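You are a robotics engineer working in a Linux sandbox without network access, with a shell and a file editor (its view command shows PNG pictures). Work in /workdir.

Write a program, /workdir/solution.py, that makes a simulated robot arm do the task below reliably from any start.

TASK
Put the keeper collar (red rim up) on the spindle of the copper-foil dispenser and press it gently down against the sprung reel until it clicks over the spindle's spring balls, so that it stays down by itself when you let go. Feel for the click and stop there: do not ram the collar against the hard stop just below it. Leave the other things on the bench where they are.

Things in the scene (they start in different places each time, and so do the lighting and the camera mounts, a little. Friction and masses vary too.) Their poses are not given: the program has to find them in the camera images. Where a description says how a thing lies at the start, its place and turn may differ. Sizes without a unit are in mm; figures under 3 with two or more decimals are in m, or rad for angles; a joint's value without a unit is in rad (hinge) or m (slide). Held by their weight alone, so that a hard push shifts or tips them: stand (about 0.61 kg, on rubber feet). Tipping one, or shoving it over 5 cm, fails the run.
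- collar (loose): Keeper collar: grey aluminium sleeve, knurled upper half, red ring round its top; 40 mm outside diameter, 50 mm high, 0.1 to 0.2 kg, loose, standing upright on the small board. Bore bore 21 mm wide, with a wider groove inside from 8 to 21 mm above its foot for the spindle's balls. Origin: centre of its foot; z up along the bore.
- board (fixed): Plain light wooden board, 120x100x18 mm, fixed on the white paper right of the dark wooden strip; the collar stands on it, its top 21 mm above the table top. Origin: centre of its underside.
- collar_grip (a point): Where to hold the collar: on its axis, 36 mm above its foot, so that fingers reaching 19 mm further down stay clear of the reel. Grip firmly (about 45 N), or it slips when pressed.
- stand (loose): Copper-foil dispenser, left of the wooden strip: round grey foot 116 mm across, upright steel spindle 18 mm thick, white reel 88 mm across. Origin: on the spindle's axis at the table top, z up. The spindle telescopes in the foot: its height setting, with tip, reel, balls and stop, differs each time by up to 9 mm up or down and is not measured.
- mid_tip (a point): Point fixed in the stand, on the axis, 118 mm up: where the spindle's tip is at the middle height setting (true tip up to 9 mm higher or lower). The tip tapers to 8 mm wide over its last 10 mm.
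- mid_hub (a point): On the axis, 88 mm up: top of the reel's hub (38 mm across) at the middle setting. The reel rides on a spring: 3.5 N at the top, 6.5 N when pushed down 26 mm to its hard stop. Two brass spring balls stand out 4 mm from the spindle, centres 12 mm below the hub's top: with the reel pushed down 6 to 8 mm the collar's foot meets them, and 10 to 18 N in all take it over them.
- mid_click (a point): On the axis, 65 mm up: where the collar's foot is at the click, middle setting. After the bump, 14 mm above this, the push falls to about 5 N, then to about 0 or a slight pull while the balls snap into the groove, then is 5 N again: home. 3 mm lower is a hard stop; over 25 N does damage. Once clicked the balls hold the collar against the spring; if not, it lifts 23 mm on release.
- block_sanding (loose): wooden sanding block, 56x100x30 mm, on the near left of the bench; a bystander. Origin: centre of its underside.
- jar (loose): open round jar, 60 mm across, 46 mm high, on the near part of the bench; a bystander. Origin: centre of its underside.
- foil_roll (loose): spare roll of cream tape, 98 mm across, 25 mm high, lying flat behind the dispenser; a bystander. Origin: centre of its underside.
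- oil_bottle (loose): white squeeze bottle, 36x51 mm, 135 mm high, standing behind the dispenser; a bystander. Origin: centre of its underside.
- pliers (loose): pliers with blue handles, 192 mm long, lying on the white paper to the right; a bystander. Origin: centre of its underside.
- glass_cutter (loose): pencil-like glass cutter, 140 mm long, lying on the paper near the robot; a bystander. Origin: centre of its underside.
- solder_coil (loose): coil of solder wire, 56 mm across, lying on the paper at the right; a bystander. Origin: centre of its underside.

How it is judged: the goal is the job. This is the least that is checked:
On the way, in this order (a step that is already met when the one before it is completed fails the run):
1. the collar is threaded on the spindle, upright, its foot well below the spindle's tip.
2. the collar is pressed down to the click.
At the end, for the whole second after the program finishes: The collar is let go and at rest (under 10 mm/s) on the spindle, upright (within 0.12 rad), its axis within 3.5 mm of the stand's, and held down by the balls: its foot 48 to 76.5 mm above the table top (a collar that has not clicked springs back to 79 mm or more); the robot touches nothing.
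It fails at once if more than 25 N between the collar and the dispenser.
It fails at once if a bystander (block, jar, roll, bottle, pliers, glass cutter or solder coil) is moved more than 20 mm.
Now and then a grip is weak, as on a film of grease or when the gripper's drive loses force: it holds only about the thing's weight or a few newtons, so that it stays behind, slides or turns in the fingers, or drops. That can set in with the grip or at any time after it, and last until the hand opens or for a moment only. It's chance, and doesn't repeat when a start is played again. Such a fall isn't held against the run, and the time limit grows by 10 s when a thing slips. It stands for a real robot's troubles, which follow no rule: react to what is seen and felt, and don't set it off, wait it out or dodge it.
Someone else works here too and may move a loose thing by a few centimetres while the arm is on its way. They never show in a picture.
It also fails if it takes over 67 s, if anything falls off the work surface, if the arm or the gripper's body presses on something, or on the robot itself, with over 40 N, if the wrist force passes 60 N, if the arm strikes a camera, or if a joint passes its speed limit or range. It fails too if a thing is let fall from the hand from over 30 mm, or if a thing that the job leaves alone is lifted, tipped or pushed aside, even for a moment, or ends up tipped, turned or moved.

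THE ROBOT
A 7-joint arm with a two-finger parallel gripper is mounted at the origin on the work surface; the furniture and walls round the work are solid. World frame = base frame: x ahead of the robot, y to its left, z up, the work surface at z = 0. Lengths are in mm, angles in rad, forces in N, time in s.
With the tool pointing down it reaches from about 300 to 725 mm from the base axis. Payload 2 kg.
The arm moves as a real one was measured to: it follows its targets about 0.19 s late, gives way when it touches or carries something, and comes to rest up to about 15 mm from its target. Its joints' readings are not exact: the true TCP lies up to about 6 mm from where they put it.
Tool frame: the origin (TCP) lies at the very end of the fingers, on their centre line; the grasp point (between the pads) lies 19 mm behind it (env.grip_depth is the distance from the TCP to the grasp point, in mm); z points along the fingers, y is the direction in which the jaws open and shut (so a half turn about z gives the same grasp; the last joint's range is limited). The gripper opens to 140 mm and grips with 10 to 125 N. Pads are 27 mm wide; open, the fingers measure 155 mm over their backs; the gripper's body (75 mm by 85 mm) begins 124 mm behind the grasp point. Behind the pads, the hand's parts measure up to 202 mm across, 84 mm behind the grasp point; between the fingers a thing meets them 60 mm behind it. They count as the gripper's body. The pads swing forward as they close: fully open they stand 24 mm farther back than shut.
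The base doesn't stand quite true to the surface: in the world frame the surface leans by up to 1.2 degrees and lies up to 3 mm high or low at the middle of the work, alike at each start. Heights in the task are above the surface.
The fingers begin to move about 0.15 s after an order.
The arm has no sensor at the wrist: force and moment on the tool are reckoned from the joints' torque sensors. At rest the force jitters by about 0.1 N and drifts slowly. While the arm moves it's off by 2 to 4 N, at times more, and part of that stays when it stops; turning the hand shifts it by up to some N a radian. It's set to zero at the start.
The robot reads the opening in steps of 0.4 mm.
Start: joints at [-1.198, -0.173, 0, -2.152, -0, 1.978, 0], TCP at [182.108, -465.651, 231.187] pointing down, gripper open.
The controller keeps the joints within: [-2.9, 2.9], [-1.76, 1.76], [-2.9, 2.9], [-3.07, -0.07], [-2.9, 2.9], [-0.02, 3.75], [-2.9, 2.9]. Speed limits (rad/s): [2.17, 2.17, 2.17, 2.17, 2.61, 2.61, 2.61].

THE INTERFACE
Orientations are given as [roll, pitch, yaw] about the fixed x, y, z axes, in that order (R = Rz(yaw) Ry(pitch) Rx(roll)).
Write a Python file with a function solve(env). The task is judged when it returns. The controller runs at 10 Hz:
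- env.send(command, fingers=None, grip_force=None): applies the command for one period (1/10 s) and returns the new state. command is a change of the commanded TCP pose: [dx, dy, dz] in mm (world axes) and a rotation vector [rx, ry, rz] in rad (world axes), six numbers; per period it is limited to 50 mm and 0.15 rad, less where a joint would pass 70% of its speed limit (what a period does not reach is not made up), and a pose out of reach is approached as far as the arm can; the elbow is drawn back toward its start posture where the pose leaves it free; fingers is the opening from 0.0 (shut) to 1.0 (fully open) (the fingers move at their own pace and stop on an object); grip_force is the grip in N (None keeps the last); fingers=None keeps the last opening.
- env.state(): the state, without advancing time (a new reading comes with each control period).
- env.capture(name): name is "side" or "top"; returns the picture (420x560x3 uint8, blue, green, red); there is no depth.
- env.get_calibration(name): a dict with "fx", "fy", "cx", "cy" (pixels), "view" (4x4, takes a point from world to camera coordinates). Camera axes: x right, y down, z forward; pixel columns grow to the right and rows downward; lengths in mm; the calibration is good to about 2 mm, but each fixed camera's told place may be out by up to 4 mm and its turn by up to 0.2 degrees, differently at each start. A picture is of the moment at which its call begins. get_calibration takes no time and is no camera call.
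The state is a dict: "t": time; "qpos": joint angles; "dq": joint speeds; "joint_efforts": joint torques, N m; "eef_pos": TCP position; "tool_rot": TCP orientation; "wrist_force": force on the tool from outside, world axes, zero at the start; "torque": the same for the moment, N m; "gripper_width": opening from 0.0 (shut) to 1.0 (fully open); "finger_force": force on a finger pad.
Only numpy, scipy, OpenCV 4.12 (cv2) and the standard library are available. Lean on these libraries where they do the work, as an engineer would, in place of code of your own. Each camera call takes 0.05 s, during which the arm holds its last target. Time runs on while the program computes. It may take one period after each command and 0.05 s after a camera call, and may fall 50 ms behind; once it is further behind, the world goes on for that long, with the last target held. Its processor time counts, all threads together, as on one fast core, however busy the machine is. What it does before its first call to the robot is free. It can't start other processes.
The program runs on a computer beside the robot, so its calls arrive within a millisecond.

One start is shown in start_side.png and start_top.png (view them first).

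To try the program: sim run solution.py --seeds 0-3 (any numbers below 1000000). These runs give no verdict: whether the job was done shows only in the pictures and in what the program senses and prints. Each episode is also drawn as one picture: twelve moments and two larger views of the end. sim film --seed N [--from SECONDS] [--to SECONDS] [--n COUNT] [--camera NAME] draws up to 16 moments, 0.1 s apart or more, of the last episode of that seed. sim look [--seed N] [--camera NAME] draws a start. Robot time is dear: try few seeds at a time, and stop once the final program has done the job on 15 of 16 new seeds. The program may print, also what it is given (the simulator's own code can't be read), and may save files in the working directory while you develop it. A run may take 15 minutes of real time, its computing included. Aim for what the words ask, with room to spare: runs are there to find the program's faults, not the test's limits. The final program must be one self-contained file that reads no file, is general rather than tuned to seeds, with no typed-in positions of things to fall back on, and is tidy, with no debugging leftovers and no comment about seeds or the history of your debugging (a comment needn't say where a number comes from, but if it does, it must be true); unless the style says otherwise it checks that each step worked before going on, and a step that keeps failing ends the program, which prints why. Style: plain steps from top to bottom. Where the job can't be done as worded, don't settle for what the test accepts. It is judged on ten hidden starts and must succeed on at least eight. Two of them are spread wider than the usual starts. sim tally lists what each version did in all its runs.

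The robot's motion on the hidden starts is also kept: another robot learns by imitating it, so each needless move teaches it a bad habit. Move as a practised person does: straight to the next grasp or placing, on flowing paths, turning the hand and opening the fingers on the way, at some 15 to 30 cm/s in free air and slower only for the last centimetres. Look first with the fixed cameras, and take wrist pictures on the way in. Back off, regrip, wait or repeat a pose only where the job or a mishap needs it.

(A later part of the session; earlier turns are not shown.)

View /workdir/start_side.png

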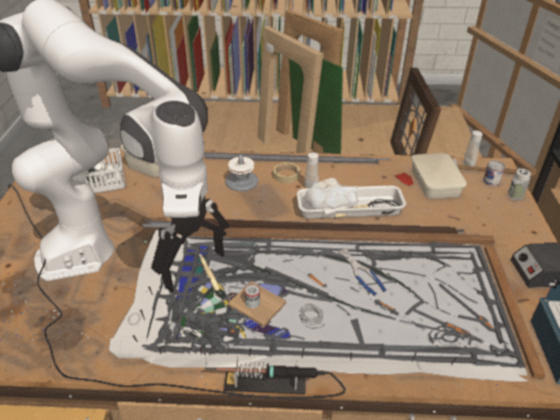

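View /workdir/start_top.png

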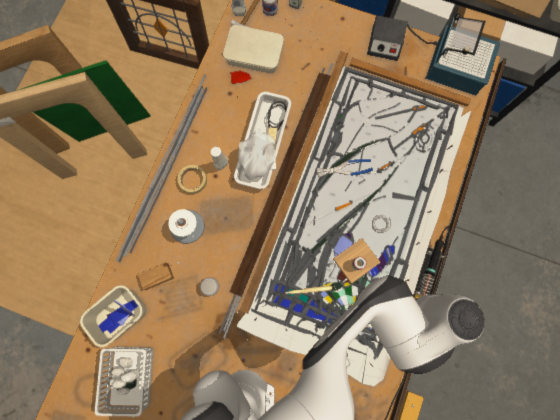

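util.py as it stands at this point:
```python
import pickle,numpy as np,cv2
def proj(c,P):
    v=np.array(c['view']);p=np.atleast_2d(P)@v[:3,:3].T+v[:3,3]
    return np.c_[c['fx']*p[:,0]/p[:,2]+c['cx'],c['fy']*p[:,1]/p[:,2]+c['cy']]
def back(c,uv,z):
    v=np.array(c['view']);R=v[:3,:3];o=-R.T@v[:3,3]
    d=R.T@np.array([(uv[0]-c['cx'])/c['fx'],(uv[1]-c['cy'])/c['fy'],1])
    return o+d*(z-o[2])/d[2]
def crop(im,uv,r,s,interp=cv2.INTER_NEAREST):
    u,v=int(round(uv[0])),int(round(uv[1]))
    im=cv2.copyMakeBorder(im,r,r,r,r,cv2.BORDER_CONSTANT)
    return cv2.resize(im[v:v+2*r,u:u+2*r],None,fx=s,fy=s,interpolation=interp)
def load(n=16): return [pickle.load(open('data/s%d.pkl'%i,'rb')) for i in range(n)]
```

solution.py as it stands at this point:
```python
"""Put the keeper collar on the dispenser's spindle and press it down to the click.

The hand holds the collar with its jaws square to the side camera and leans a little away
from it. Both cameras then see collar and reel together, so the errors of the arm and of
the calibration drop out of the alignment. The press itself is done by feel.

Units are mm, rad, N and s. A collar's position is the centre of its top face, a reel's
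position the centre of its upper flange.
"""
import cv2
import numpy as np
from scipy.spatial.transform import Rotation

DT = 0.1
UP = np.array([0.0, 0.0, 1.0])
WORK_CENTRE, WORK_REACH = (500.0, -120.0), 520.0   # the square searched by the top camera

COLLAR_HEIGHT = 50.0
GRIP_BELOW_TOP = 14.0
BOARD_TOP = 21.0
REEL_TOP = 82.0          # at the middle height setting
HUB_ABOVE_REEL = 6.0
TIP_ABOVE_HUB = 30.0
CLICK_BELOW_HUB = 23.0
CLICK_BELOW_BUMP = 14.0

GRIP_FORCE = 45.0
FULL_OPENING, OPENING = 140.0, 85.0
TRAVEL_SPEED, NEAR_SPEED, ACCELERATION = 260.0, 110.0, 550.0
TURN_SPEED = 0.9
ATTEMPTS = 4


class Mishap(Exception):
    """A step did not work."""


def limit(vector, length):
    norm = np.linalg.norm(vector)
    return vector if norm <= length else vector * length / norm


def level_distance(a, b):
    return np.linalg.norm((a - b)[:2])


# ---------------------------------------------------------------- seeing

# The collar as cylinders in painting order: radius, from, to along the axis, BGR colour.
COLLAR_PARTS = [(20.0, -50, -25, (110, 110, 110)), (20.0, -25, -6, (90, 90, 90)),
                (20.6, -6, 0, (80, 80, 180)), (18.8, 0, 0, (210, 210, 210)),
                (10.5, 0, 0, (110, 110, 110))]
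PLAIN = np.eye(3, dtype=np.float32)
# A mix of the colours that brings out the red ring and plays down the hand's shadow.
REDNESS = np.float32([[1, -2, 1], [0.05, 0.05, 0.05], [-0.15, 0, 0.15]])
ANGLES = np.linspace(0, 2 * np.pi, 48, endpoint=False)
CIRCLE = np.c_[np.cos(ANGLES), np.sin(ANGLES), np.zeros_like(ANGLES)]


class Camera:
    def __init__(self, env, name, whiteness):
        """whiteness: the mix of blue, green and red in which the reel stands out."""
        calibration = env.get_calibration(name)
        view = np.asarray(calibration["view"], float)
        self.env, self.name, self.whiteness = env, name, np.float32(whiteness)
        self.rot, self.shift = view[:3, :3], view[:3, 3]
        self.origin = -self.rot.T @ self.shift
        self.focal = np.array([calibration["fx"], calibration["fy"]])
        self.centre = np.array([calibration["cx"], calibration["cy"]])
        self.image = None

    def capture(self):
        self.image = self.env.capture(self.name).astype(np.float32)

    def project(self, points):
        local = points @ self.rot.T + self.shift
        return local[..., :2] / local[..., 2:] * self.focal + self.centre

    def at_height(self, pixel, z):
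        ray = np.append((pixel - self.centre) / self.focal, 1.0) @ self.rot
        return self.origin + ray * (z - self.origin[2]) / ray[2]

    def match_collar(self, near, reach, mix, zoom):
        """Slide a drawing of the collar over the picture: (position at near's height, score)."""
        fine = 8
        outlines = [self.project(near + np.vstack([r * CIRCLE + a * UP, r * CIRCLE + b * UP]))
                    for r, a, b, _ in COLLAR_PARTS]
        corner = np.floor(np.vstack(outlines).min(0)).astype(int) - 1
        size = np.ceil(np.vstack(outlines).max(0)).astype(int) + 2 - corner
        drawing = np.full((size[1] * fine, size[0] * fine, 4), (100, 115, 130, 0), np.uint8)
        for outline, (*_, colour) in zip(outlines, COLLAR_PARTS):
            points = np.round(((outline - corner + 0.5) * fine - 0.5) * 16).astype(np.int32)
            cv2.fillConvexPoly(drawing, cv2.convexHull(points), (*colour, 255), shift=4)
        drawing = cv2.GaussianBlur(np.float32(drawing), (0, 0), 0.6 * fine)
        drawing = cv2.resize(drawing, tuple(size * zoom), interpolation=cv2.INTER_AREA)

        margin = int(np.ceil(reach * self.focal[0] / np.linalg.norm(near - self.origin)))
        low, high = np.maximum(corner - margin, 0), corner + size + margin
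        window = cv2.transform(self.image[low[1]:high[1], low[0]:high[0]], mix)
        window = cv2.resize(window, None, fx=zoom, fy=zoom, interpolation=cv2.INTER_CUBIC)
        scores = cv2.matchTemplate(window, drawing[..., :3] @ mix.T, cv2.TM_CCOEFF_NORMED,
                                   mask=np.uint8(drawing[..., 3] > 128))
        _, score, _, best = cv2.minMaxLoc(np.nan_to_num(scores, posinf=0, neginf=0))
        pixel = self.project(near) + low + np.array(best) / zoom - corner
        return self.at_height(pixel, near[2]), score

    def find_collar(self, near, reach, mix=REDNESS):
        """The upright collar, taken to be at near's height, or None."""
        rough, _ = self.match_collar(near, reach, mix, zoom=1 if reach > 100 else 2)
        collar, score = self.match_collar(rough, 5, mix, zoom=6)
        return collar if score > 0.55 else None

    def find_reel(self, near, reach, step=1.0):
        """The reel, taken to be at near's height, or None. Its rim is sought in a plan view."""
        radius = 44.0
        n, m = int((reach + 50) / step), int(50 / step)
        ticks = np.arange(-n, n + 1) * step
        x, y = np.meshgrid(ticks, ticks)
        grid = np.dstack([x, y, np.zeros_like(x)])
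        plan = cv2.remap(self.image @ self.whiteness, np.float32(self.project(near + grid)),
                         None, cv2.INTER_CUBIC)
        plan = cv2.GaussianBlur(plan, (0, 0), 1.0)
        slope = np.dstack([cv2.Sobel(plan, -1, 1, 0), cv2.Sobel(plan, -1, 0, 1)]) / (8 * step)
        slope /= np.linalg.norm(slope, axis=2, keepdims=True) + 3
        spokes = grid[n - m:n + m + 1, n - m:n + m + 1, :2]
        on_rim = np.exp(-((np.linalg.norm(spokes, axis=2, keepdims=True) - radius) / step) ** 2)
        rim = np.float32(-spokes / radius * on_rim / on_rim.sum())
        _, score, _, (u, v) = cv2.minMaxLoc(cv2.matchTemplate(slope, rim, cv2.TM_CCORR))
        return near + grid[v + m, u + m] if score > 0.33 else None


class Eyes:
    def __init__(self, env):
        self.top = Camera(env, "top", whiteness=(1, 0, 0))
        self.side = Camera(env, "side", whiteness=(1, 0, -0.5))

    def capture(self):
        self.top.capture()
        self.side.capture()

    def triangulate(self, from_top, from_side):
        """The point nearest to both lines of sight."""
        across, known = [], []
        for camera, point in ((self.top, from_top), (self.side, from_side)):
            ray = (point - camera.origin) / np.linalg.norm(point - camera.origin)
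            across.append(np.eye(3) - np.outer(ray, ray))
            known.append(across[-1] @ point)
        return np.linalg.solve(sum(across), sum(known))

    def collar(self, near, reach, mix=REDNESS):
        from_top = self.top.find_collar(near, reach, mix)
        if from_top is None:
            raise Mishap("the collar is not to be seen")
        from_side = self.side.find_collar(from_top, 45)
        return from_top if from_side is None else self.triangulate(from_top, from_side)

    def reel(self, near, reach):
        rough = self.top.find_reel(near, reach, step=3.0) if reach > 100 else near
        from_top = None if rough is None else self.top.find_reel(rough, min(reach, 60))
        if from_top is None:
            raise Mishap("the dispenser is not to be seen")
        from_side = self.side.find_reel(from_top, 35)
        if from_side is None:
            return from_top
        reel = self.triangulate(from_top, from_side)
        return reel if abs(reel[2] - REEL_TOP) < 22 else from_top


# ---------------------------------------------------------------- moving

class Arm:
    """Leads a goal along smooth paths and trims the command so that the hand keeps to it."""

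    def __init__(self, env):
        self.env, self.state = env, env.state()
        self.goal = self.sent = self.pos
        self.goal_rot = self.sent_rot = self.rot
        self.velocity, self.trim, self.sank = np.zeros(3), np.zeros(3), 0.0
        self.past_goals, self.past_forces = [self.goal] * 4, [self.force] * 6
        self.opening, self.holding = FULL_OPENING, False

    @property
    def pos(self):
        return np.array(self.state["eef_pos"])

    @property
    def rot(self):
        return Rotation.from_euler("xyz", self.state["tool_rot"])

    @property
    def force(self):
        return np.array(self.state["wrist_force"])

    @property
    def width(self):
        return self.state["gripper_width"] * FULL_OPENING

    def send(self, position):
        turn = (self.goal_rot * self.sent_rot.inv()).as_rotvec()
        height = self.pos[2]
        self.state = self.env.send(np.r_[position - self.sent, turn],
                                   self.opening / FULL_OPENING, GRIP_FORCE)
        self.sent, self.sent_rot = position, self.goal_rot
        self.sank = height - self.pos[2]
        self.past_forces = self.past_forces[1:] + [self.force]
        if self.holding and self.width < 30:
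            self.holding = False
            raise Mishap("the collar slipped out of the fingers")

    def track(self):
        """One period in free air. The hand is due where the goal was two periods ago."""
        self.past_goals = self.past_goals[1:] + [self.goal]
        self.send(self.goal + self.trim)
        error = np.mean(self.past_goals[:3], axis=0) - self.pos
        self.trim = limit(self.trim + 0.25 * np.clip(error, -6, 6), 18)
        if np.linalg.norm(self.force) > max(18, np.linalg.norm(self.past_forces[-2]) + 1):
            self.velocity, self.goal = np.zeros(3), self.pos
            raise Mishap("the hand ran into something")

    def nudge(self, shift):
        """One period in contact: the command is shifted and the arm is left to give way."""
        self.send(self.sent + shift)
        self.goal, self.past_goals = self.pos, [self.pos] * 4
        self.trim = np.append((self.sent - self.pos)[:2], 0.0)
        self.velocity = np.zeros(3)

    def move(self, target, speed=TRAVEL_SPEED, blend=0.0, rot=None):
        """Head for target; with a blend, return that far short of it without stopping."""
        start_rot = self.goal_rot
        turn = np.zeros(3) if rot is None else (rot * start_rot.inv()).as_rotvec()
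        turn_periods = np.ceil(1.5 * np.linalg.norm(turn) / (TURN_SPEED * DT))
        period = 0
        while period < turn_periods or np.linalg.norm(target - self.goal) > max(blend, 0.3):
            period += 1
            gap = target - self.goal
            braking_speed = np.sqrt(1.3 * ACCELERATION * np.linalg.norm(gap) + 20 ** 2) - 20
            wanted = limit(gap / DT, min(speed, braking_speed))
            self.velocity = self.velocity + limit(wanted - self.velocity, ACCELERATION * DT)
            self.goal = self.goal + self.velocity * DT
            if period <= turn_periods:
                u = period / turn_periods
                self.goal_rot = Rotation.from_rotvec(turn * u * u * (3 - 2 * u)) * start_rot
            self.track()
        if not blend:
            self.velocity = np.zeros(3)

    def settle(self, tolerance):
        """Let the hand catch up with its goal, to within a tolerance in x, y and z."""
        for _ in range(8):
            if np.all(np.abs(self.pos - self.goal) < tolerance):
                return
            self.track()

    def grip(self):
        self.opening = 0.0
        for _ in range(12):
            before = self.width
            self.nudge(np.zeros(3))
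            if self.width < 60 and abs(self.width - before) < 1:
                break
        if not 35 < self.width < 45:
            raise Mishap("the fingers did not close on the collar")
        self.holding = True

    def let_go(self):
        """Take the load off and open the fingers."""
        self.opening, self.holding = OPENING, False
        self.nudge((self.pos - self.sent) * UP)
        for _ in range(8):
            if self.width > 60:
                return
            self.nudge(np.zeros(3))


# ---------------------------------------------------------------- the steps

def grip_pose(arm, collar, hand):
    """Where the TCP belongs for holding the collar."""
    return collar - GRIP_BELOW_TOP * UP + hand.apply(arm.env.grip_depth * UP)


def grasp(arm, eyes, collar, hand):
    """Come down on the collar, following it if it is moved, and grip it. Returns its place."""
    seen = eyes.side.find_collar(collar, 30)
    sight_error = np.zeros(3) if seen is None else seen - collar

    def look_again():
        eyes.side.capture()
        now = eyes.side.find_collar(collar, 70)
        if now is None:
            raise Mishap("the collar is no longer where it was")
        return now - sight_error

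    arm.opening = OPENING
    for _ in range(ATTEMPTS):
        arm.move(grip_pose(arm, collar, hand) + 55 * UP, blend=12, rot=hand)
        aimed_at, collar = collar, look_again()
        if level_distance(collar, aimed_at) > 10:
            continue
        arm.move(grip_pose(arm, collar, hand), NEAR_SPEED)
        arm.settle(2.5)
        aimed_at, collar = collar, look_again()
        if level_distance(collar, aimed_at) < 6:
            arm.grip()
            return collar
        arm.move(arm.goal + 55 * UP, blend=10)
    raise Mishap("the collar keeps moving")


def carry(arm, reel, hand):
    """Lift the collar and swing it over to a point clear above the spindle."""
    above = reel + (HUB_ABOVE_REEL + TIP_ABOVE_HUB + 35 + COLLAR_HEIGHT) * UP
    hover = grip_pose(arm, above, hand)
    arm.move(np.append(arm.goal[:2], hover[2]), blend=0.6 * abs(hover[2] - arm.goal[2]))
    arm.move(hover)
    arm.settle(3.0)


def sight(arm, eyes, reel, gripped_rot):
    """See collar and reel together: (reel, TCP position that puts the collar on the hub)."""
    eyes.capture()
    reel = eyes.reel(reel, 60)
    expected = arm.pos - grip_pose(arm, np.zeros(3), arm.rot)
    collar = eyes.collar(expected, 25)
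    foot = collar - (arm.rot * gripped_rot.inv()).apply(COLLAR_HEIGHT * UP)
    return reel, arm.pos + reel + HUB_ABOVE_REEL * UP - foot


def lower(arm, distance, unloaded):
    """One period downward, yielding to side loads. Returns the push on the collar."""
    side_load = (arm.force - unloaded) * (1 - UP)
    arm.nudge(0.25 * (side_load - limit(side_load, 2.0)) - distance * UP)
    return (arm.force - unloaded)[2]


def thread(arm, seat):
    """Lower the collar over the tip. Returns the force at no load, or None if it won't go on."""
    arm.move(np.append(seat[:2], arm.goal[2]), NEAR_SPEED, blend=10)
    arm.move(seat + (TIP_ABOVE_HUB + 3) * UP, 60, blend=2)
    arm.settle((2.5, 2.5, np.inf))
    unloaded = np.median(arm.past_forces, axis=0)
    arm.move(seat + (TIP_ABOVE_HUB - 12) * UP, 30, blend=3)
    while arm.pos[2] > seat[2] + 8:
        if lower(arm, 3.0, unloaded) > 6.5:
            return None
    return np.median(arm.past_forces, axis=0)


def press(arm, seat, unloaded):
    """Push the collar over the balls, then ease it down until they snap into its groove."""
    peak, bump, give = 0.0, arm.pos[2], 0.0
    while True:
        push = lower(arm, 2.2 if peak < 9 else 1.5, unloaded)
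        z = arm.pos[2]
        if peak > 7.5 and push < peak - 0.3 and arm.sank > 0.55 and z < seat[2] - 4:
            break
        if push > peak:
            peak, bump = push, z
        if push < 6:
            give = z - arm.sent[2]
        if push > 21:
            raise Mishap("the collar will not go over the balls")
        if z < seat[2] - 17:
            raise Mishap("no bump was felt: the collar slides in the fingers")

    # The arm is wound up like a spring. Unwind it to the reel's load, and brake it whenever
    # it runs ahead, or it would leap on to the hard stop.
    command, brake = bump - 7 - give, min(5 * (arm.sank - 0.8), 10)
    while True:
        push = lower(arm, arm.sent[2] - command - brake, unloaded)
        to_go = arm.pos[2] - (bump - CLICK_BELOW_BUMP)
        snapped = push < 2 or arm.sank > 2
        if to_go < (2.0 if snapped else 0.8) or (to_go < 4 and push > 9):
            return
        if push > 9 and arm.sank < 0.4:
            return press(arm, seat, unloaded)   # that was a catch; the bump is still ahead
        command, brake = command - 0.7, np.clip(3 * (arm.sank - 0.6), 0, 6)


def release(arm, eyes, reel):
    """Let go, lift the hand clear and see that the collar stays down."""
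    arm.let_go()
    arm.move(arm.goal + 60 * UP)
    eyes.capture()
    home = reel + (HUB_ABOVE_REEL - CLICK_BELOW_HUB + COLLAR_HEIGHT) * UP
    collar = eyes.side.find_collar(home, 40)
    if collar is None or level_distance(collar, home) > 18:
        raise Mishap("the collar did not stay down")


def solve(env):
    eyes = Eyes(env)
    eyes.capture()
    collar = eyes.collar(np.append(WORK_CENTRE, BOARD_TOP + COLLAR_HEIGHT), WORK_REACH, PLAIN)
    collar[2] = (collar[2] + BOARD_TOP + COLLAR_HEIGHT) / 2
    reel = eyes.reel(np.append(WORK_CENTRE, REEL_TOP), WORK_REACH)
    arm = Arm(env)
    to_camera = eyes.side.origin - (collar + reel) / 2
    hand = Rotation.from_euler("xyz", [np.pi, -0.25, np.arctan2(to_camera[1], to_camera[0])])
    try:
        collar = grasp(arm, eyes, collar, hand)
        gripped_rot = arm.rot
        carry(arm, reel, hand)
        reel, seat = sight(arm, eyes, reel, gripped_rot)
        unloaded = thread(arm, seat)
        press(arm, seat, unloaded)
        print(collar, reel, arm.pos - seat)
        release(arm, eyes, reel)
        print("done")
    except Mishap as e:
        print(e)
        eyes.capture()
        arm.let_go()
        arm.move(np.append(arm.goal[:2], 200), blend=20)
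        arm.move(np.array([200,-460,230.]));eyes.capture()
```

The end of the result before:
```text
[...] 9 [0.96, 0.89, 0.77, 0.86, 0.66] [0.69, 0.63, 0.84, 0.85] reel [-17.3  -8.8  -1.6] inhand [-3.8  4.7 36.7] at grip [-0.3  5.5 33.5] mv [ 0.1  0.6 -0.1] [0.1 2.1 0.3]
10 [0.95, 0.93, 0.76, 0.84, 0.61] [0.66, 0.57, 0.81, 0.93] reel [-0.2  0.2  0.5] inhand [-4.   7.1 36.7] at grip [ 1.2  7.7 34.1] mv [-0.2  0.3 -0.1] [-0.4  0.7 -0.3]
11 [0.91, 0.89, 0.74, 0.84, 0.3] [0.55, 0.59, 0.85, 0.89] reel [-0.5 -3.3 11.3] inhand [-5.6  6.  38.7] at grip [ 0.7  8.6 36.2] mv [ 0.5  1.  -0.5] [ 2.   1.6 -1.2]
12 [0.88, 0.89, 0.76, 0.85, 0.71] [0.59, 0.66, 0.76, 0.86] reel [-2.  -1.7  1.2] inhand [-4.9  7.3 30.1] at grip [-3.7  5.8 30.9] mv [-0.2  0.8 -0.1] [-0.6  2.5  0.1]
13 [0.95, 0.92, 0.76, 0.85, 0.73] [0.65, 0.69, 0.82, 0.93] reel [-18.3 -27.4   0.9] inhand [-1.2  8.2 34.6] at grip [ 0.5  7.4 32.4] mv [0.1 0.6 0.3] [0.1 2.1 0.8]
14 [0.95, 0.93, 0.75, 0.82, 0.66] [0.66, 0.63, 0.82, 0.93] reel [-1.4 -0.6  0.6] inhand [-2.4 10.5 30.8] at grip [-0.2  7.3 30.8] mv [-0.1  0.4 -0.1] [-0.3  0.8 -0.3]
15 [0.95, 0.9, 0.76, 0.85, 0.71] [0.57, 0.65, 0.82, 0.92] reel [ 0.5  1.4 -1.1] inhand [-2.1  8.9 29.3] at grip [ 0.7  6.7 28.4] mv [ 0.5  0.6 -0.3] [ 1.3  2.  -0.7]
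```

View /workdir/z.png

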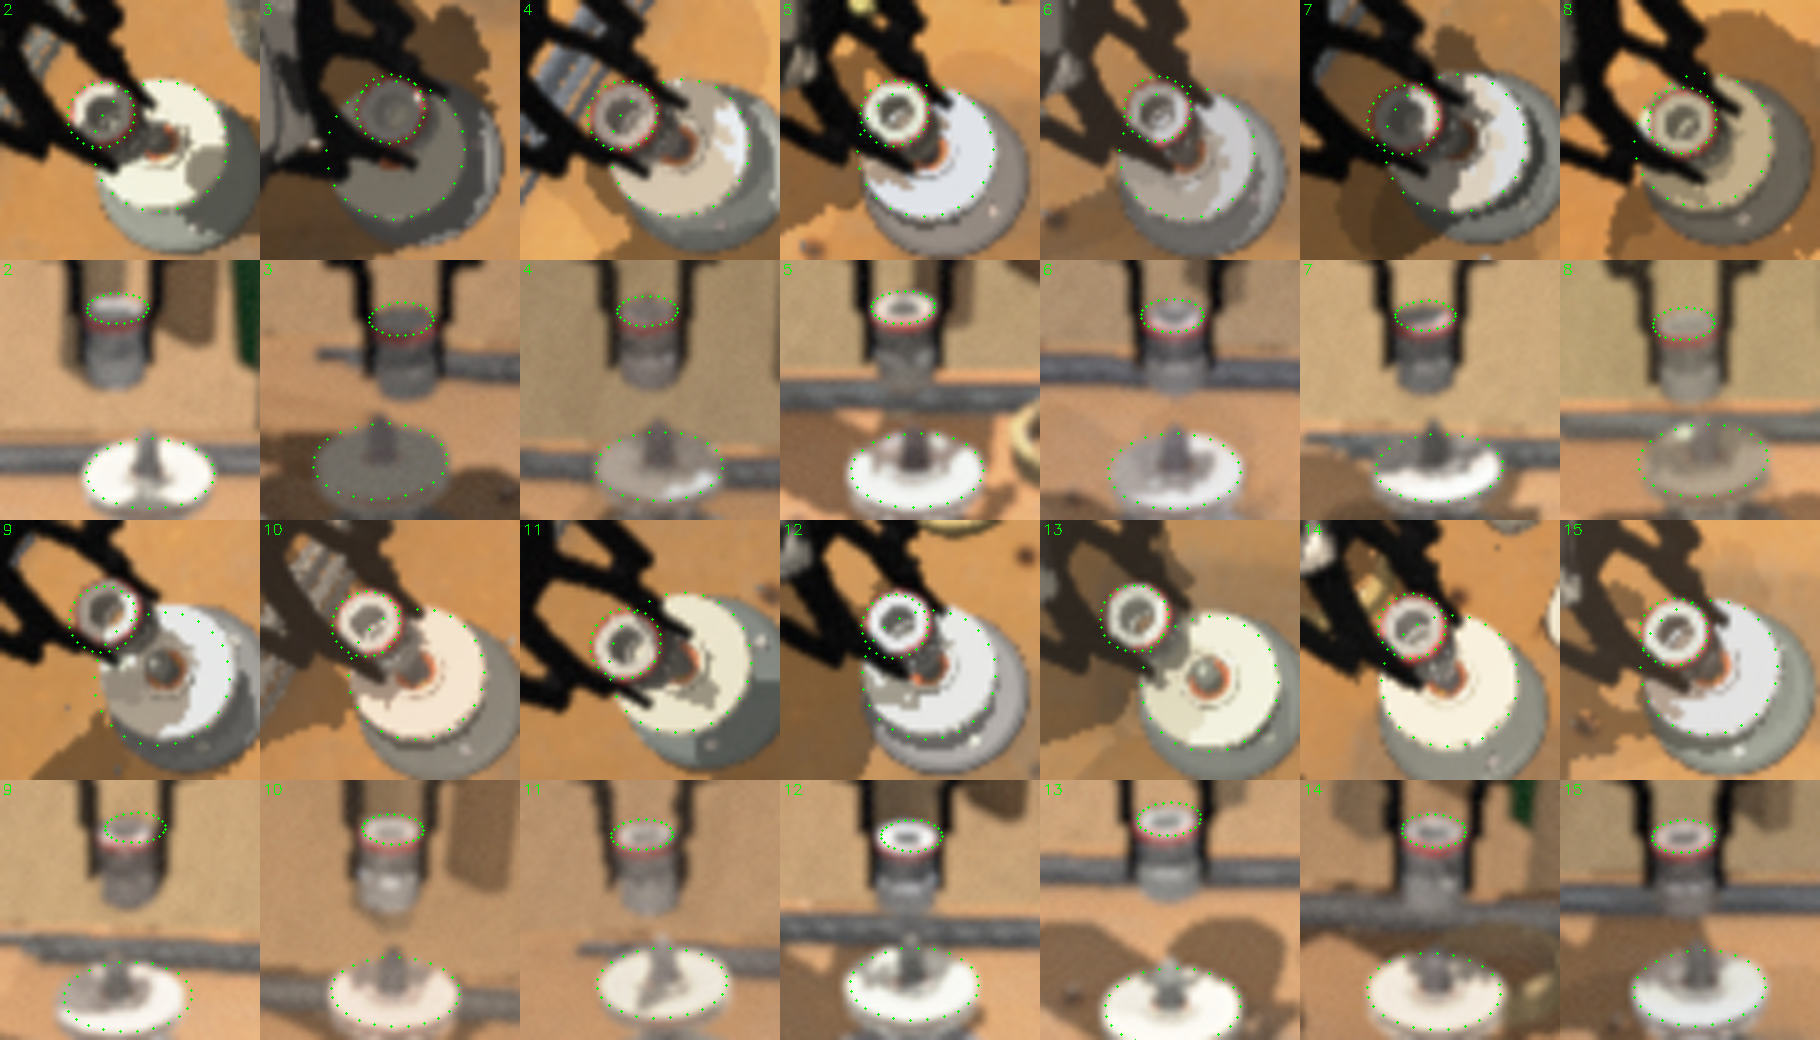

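```bash
cd /workdir; python3 - <<'E'
s=open('solution.py').read()
def rep(a,b):
    global s
    assert s.count(a)==1,a
    s=s.replace(a,b)
def between(a,b,new):
    global s
    i=s.index(a);j=s.index(b,i) if b else len(s)
    s=s[:i]+new+s[j:]
rep("COLLAR_HEIGHT = 50.0\n","COLLAR_HEIGHT, COLLAR_WEIGHT = 50.0, 1.5\n")
rep("GRIP_FORCE = 45.0\n","HAND_LEAN = 0.25\nGRIP_FORCE = 45.0\n")
rep("FULL_OPENING, OPENING = 140.0, 85.0","FULL_OPENING, OPENING = 140.0, 75.0")
rep("""        window = cv2.transform(self.image[low[1]:high[1], low[0]:high[0]], mix)
""","""        if np.any(np.minimum(high, self.image.shape[1::-1]) - low < size):
            return near, 0.0
        window = cv2.transform(self.image[low[1]:high[1], low[0]:high[0]], mix)
""")
between("    def find_collar(","        radius = 44.0",'''    def find_collar(self, near, reach, mix=REDNESS):
        """The upright collar, taken to be at near's height: (position, score)."""
        rough, _ = self.match_collar(near, reach, mix, zoom=1 if reach > 100 else 2)
        return self.match_collar(rough, 5, mix, zoom=6)

    def find_reel(self, near, reach, step=1.0):
        """Seek the reel's rim in a plan view at near's height: (position, score)."""
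''')
rep("        return near + grid[v + m, u + m] if score > 0.33 else None","        return near + grid[v + m, u + m], score")
between("class Eyes:","# ---------------------------------------------------------------- moving",'''class Eyes:
    """Both cameras. The top one gives a line of sight, the side one the height along it."""

    def __init__(self, env):
        self.top = Camera(env, "top", whiteness=(1, 0, 0))
        self.side = Camera(env, "side", whiteness=(1, 0, -0.5))
        self.best_reel_view = 0.3

    def capture(self):
        self.top.capture()
        self.side.capture()

    def triangulate(self, from_top, from_side):
        rays = np.c_[from_top - self.top.origin, self.side.origin - from_side]
        along = np.linalg.lstsq(rays, self.side.origin - self.top.origin, rcond=None)[0]
        return self.top.origin + along[0] * rays[:, 0]

    def collar(self, near, reach, mix=REDNESS):
        """The upright collar, or None. One camera will do if its view is clear."""
        from_top, top_score = self.top.find_collar(near, reach, mix)
        if top_score < FAIR_MATCH:
            return None
        from_side, side_score = self.side.find_collar(from_top, 45)
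        if side_score > FAIR_MATCH:
            return self.triangulate(from_top, from_side)
        return from_top if top_score > CLEAR_MATCH else None

    def reel(self, near):
        """The reel. It keeps near's height unless the side view is the best one so far."""
        from_top, top_score = self.top.find_reel(near, 60)
        if top_score < 0.35:
            raise Mishap("the dispenser is not to be seen")
        from_side, side_score = self.side.find_reel(from_top, 35)
        if side_score < self.best_reel_view:
            return from_top
        self.best_reel_view = side_score
        return self.triangulate(from_top, from_side)


''')
rep("ANGLES = np.linspace","FAIR_MATCH, CLEAR_MATCH = 0.55, 0.72\nANGLES = np.linspace")
rep("""        self.trim = limit(self.trim + 0.25 * np.clip(error, -6, 6), 18)
""","""        gain = 0.25 if np.linalg.norm(self.velocity) < 150 else 0.08
        self.trim = limit(self.trim + gain * np.clip(error, -6, 6), 18)
""")
rep("self.velocity, self.trim, self.sank = np.zeros(3), np.zeros(3), 0.0","self.velocity, self.trim, self.moved = np.zeros(3), np.zeros(3), np.zeros(3)")
rep("        height = self.pos[2]\n","        before = self.pos\n")
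rep("self.sank = height - self.pos[2]","self.moved = self.pos - before")
between("    def settle(","    def grip(",'''    def settle(self, tolerance):
        """Let the hand catch up with its goal and slow down."""
        for _ in range(8):
            if np.abs(self.pos - self.goal).max() < tolerance and np.linalg.norm(self.moved) < 3:
                return
            self.track()

''')
between("def grip_pose(",None,'''def grip_pose(arm, collar, hand):
    """Where the TCP belongs for holding the collar."""
    return collar - GRIP_BELOW_TOP * UP + hand.apply(arm.env.grip_depth * UP)


def on_hub(reel):
    """Where the collar is when it rests on the reel, not yet pressed."""
    return reel + (HUB_ABOVE_REEL + COLLAR_HEIGHT) * UP


def survey(eyes):
    """Search the whole bench: (collar, reel)."""
    eyes.capture()
    collar = eyes.collar(np.append(WORK_CENTRE, BOARD_TOP + COLLAR_HEIGHT), WORK_REACH, PLAIN)
    if collar is None:
        raise Mishap("no upright collar is to be seen on the bench")
    rough, _ = eyes.top.find_reel(np.append(WORK_CENTRE, REEL_TOP), WORK_REACH, step=3.0)
    return collar, eyes.reel(rough)


def grasp(arm, eyes, collar, hand):
    """Come down on the collar, following it if it is moved, and grip it. Returns its place."""
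    seen, score = eyes.side.find_collar(collar, 20)
    discord = seen - collar if score > FAIR_MATCH else np.zeros(3)   # between the two cameras

    def look_again():
        eyes.side.capture()
        seen, score = eyes.side.find_collar(collar, 70)
        if score < FAIR_MATCH:
            raise Mishap("the collar is no longer where it was")
        return seen - discord

    arm.opening = OPENING
    for _ in range(ATTEMPTS):
        arm.move(grip_pose(arm, collar + discord / 2, hand) + 55 * UP, blend=12, rot=hand)
        aimed_at, collar = collar, look_again()
        if level_distance(collar, aimed_at) > 8:
            continue
        arm.move(grip_pose(arm, collar + discord / 2, hand), NEAR_SPEED)
        arm.settle(3.0)
        aimed_at, collar = collar, look_again()
        if level_distance(collar, aimed_at) < 6:
            arm.grip()
            return collar
        arm.move(arm.goal + 55 * UP, blend=10)
    raise Mishap("the collar keeps moving")


def carry(arm, target):
    """Lift the collar and swing it over to the target; a short way gets a tight corner."""
    rise = max(target[2] - arm.goal[2], 20)
    corner = min(0.6 * rise, 0.2 * level_distance(target, arm.goal))
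    arm.move(arm.goal + rise * UP, blend=corner)
    arm.move(target)
    arm.settle(15.0)


def sight(arm, eyes, reel, gripped_rot):
    """See collar and reel together: (reel, seat). With the TCP at seat the collar is on the hub."""
    eyes.capture()
    reel = eyes.reel(reel)
    collar = eyes.collar(arm.pos - grip_pose(arm, np.zeros(3), arm.rot), 25)
    if collar is None:
        raise Mishap("the collar is not to be seen upright in the fingers")
    axis = (arm.rot * gripped_rot.inv()).apply(UP)
    foot = collar - COLLAR_HEIGHT * axis
    return reel, arm.pos + reel + HUB_ABOVE_REEL * UP - foot


def lower(arm, distance, unloaded):
    """One period downward, yielding to side loads. Returns the push on the collar."""
    side_load = (arm.force - unloaded) * (1 - UP)
    arm.nudge(0.25 * (side_load - limit(side_load, 2.0)) - distance * UP)
    return (arm.force - unloaded)[2]


def thread(arm, seat):
    """Lower the collar over the spindle's tip to just above the hub. False if it is held up."""
    tip = seat[2] + TIP_ABOVE_HUB
    for _ in range(40):
        clearance = arm.goal[2] - tip
        if clearance < -7:
            break
        in_line = clearance < 1 or level_distance(arm.pos, seat) < 3
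        sink = 2.5 + 0.08 * clearance if in_line else 0.14 * (clearance - 2)
        arm.goal = arm.goal + limit(0.5 * (seat - arm.goal) * (1 - UP), 7) - sink * UP
        arm.track()
    else:
        return False
    unloaded = arm.steady_force
    while arm.pos[2] > seat[2] + 8:
        if lower(arm, 3.0, unloaded) > 6.5:
            return False
    return True


def press(arm, seat, unloaded):
    """Push the collar over the balls, then ease it down until they snap into its groove."""
    peak, bump, give = 0.0, arm.pos[2], 10.0
    while True:
        push = lower(arm, 2.2 if peak < 9 else 1.5, unloaded)
        z, sank = arm.pos[2], -arm.moved[2]
        if peak > 7.5 and push < peak - 0.3 and sank > 0.55 and z < seat[2] - 4:
            break
        if push > peak:
            peak, bump = push, z
        if push < 6:
            give = z - arm.sent[2]
        if push > 21:
            raise Mishap("the collar will not go over the balls")
        if z < seat[2] - 19:
            raise Mishap("no bump was felt: the collar slides in the fingers")

    # The arm is wound up like a spring. Unwind it to the reel's load, and brake it whenever
    # it runs ahead, or it would leap on to the hard stop.
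    command, brake = bump - 7 - give, min(5 * (sank - 0.8), 10)
    while True:
        push = lower(arm, arm.sent[2] - command - brake, unloaded)
        to_go, sank = arm.pos[2] - (bump - CLICK_BELOW_BUMP), -arm.moved[2]
        snapped = push < 2.5 or sank > 1.6
        if to_go < (2.0 if snapped else 0.8):
            return
        if push > 11 and sank < 0.4:
            raise Mishap("the collar stopped short of the click")
        command, brake = command - 0.7, np.clip(3 * (sank - 0.6), 0, 6)


def release(arm):
    """Let go and lift the fingers clear of the collar."""
    arm.let_go()
    arm.move(arm.goal + 60 * UP)


def regrip(arm, seat):
    """Take hold of the collar where it rests on the hub. Returns the force at no load."""
    arm.move(np.append(seat[:2], arm.goal[2]), NEAR_SPEED, blend=8)
    arm.move(seat, NEAR_SPEED)
    arm.settle(2.0)
    unloaded = arm.steady_force - COLLAR_WEIGHT * UP
    arm.grip()
    return unloaded


def put_back(arm, pose):
    """Stand the collar down again where it was gripped, feeling for the ground."""
    carry(arm, np.append(pose[:2], arm.goal[2] + 25))
    arm.move(pose + 35 * UP, NEAR_SPEED, blend=3)
    unloaded = arm.steady_force
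    while arm.pos[2] > pose[2] - 20 and lower(arm, 3.0, unloaded) < 5:
        pass


def locate(arm, eyes, collar, reel, lookout):
    """After letting go: (collar, reel). The arm leaves only if it is in the cameras' way."""
    eyes.capture()
    seen = eyes.collar(on_hub(reel), 20)
    if seen is not None and level_distance(seen, reel) < 12:
        return seen, reel
    seen, score = eyes.side.find_collar(collar, 30)
    if score > CLEAR_MATCH and level_distance(seen, collar) < 15 < level_distance(seen, reel):
        return seen, reel
    arm.move(lookout)
    return survey(eyes)


def fit_collar(env):
    eyes = Eyes(env)
    collar, reel = survey(eyes)
    arm = Arm(env)
    lookout = arm.pos
    to_camera = eyes.side.origin - (collar + reel) / 2
    hand = Rotation.from_euler("xyz", [np.pi, -HAND_LEAN, np.arctan2(to_camera[1], to_camera[0])])
    seat = grip_pose(arm, on_hub(reel), hand)

    for _ in range(ATTEMPTS):
        try:
            if level_distance(collar, reel) < 12:
                unloaded = regrip(arm, seat)
            else:
                collar = grasp(arm, eyes, collar, hand)
                gripped_pos, gripped_rot = arm.pos, arm.rot
                for _ in range(2):
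                    carry(arm, grip_pose(arm, on_hub(reel), hand) + (TIP_ABOVE_HUB + 35) * UP)
                    reel, seat = sight(arm, eyes, reel, gripped_rot)
                    if thread(arm, seat):
                        break
                else:
                    raise Mishap("the collar will not go on to the spindle")
                seat, unloaded = np.append(arm.pos[:2], seat[2]), arm.steady_force
            press(arm, seat, unloaded)
        except Mishap as mishap:
            print(f"Mishap: {mishap}.")
            threaded = level_distance(arm.pos, seat) < 12 and arm.pos[2] < seat[2] + 12
            if arm.holding and not threaded:
                put_back(arm, gripped_pos)
        release(arm)
        collar, reel = locate(arm, eyes, collar, reel, lookout)
        if level_distance(collar, reel) < 12 and collar[2] < on_hub(reel)[2] - 0.6 * CLICK_BELOW_HUB:
            return
    raise Mishap(f"the collar is not clicked home after {ATTEMPTS} attempts")


def solve(env):
    try:
        fit_collar(env)
        print("The collar has clicked home and stays down.")
    except Mishap as mishap:
        print(f"Giving up: {mishap}.")
''')
open('solution.py','w').write(s)
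E
cat > t4.py <<'E'
from util import *
from solution import *
np.set_printoptions(precision=1,suppress=True,linewidth=200)
class E:
    def __init__(s,d): s.d=d
    def get_calibration(s,n): return s.d['c'+n]
    def capture(s,n): return s.d[n]
for k,d in enumerate(load()):
    e=Eyes(E(d));c,r=survey(e)
    s=e.top.find_collar(c,10,PLAIN)[1]
    cv2.circle(e.top.image,tuple(np.round(e.top.project(c)).astype(int).tolist()),10,(90,160,220),-1)
    p,f=e.top.find_collar(np.append(WORK_CENTRE,71),WORK_REACH,PLAIN)
    print(k,c,r,'%.2f  decoy %.2f side %.2f'%(s,f,e.side.find_collar(p,45)[1]),p)
E
python3 t4.py
```

```text
0 [ 416.3 -276.2   73.2] [538.7  33.   88.8] 0.88  decoy 0.39 side 0.42 [1076.2 -646.3   71. ]
1 [ 375.9 -305.1   68.2] [575.9 119.9  73.5] 0.91  decoy 0.46 side 0.43 [1053.6 -677.8   71. ]
2 [ 404.2 -444.5   80.5] [644.6  82.4  90.4] 0.90  decoy 0.53 side 0.21 [ 727.9 -454.6   71. ]
3 [ 354.5 -276.3   73.3] [438.6  67.9  76.9] 0.76  decoy 0.21 side 0.19 [720.3 308.   71. ]
4 [ 475.  -410.7   73.6] [545.2 169.2  81.2] 0.90  decoy 0.49 side 0.42 [1048.6 -683.6   71. ]
5 [ 503.7 -450.3   78.4] [576.8  33.2  87. ] 0.93  decoy 0.46 side 0.42 [1054.3 -684.    71. ]
6 [ 442.4 -298.1   80.1] [560.5  24.4  79.7] 0.89  decoy 0.32 side 0.44 [1078.4 -647.1   71. ]
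7 [ 462.3 -400.4   76.1] [506.9 164.4  76.5] 0.94  decoy 0.46 side 0.41 [1061.8 -682.5   71. ]
8 [ 439.8 -393.5   70.5] [524.5 120.7  69.5] 0.88  decoy 0.50 side 0.42 [1055.5 -685.9   71. ]
9 [ 587.2 -393.8   77.8] [515.2 149.6  75.6] 0.96  decoy 0.61 side 0.31 [773.9 400.6  71. ]
10 [ 503.  -381.6   79.3] [640.5 108.1  91. ] 0.95  decoy 0.54 side 0.42 [1056.1 -682.3   71. ]
11 [ 520.9 -402.4   82.4] [463. 161.  82.] 0.90  decoy 0.42 side 0.42 [ 208.1 -368.    71. ]
12 [ 402.7 -256.7   71.8] [617.7  54.1  75.5] 0.88  decoy 0.32 side 0.42 [1073.9 -644.7   71. ]
13 [ 469.3 -416.2   75.2] [558.2   9.8  76.3] 0.95  decoy 0.63 side 0.30 [ 714.2 -166.9   71. ]
14 [ 431.  -439.2   70.3] [634.  -0.  82.] 0.95  decoy 0.53 side 0.43 [1056.6 -678.2   71. ]
15 [ 545.7 -449.1   72.7] [550.4  31.3  80.2] 0.95  decoy 0.46 side 0.42 [1056.2 -681.    71. ]
```

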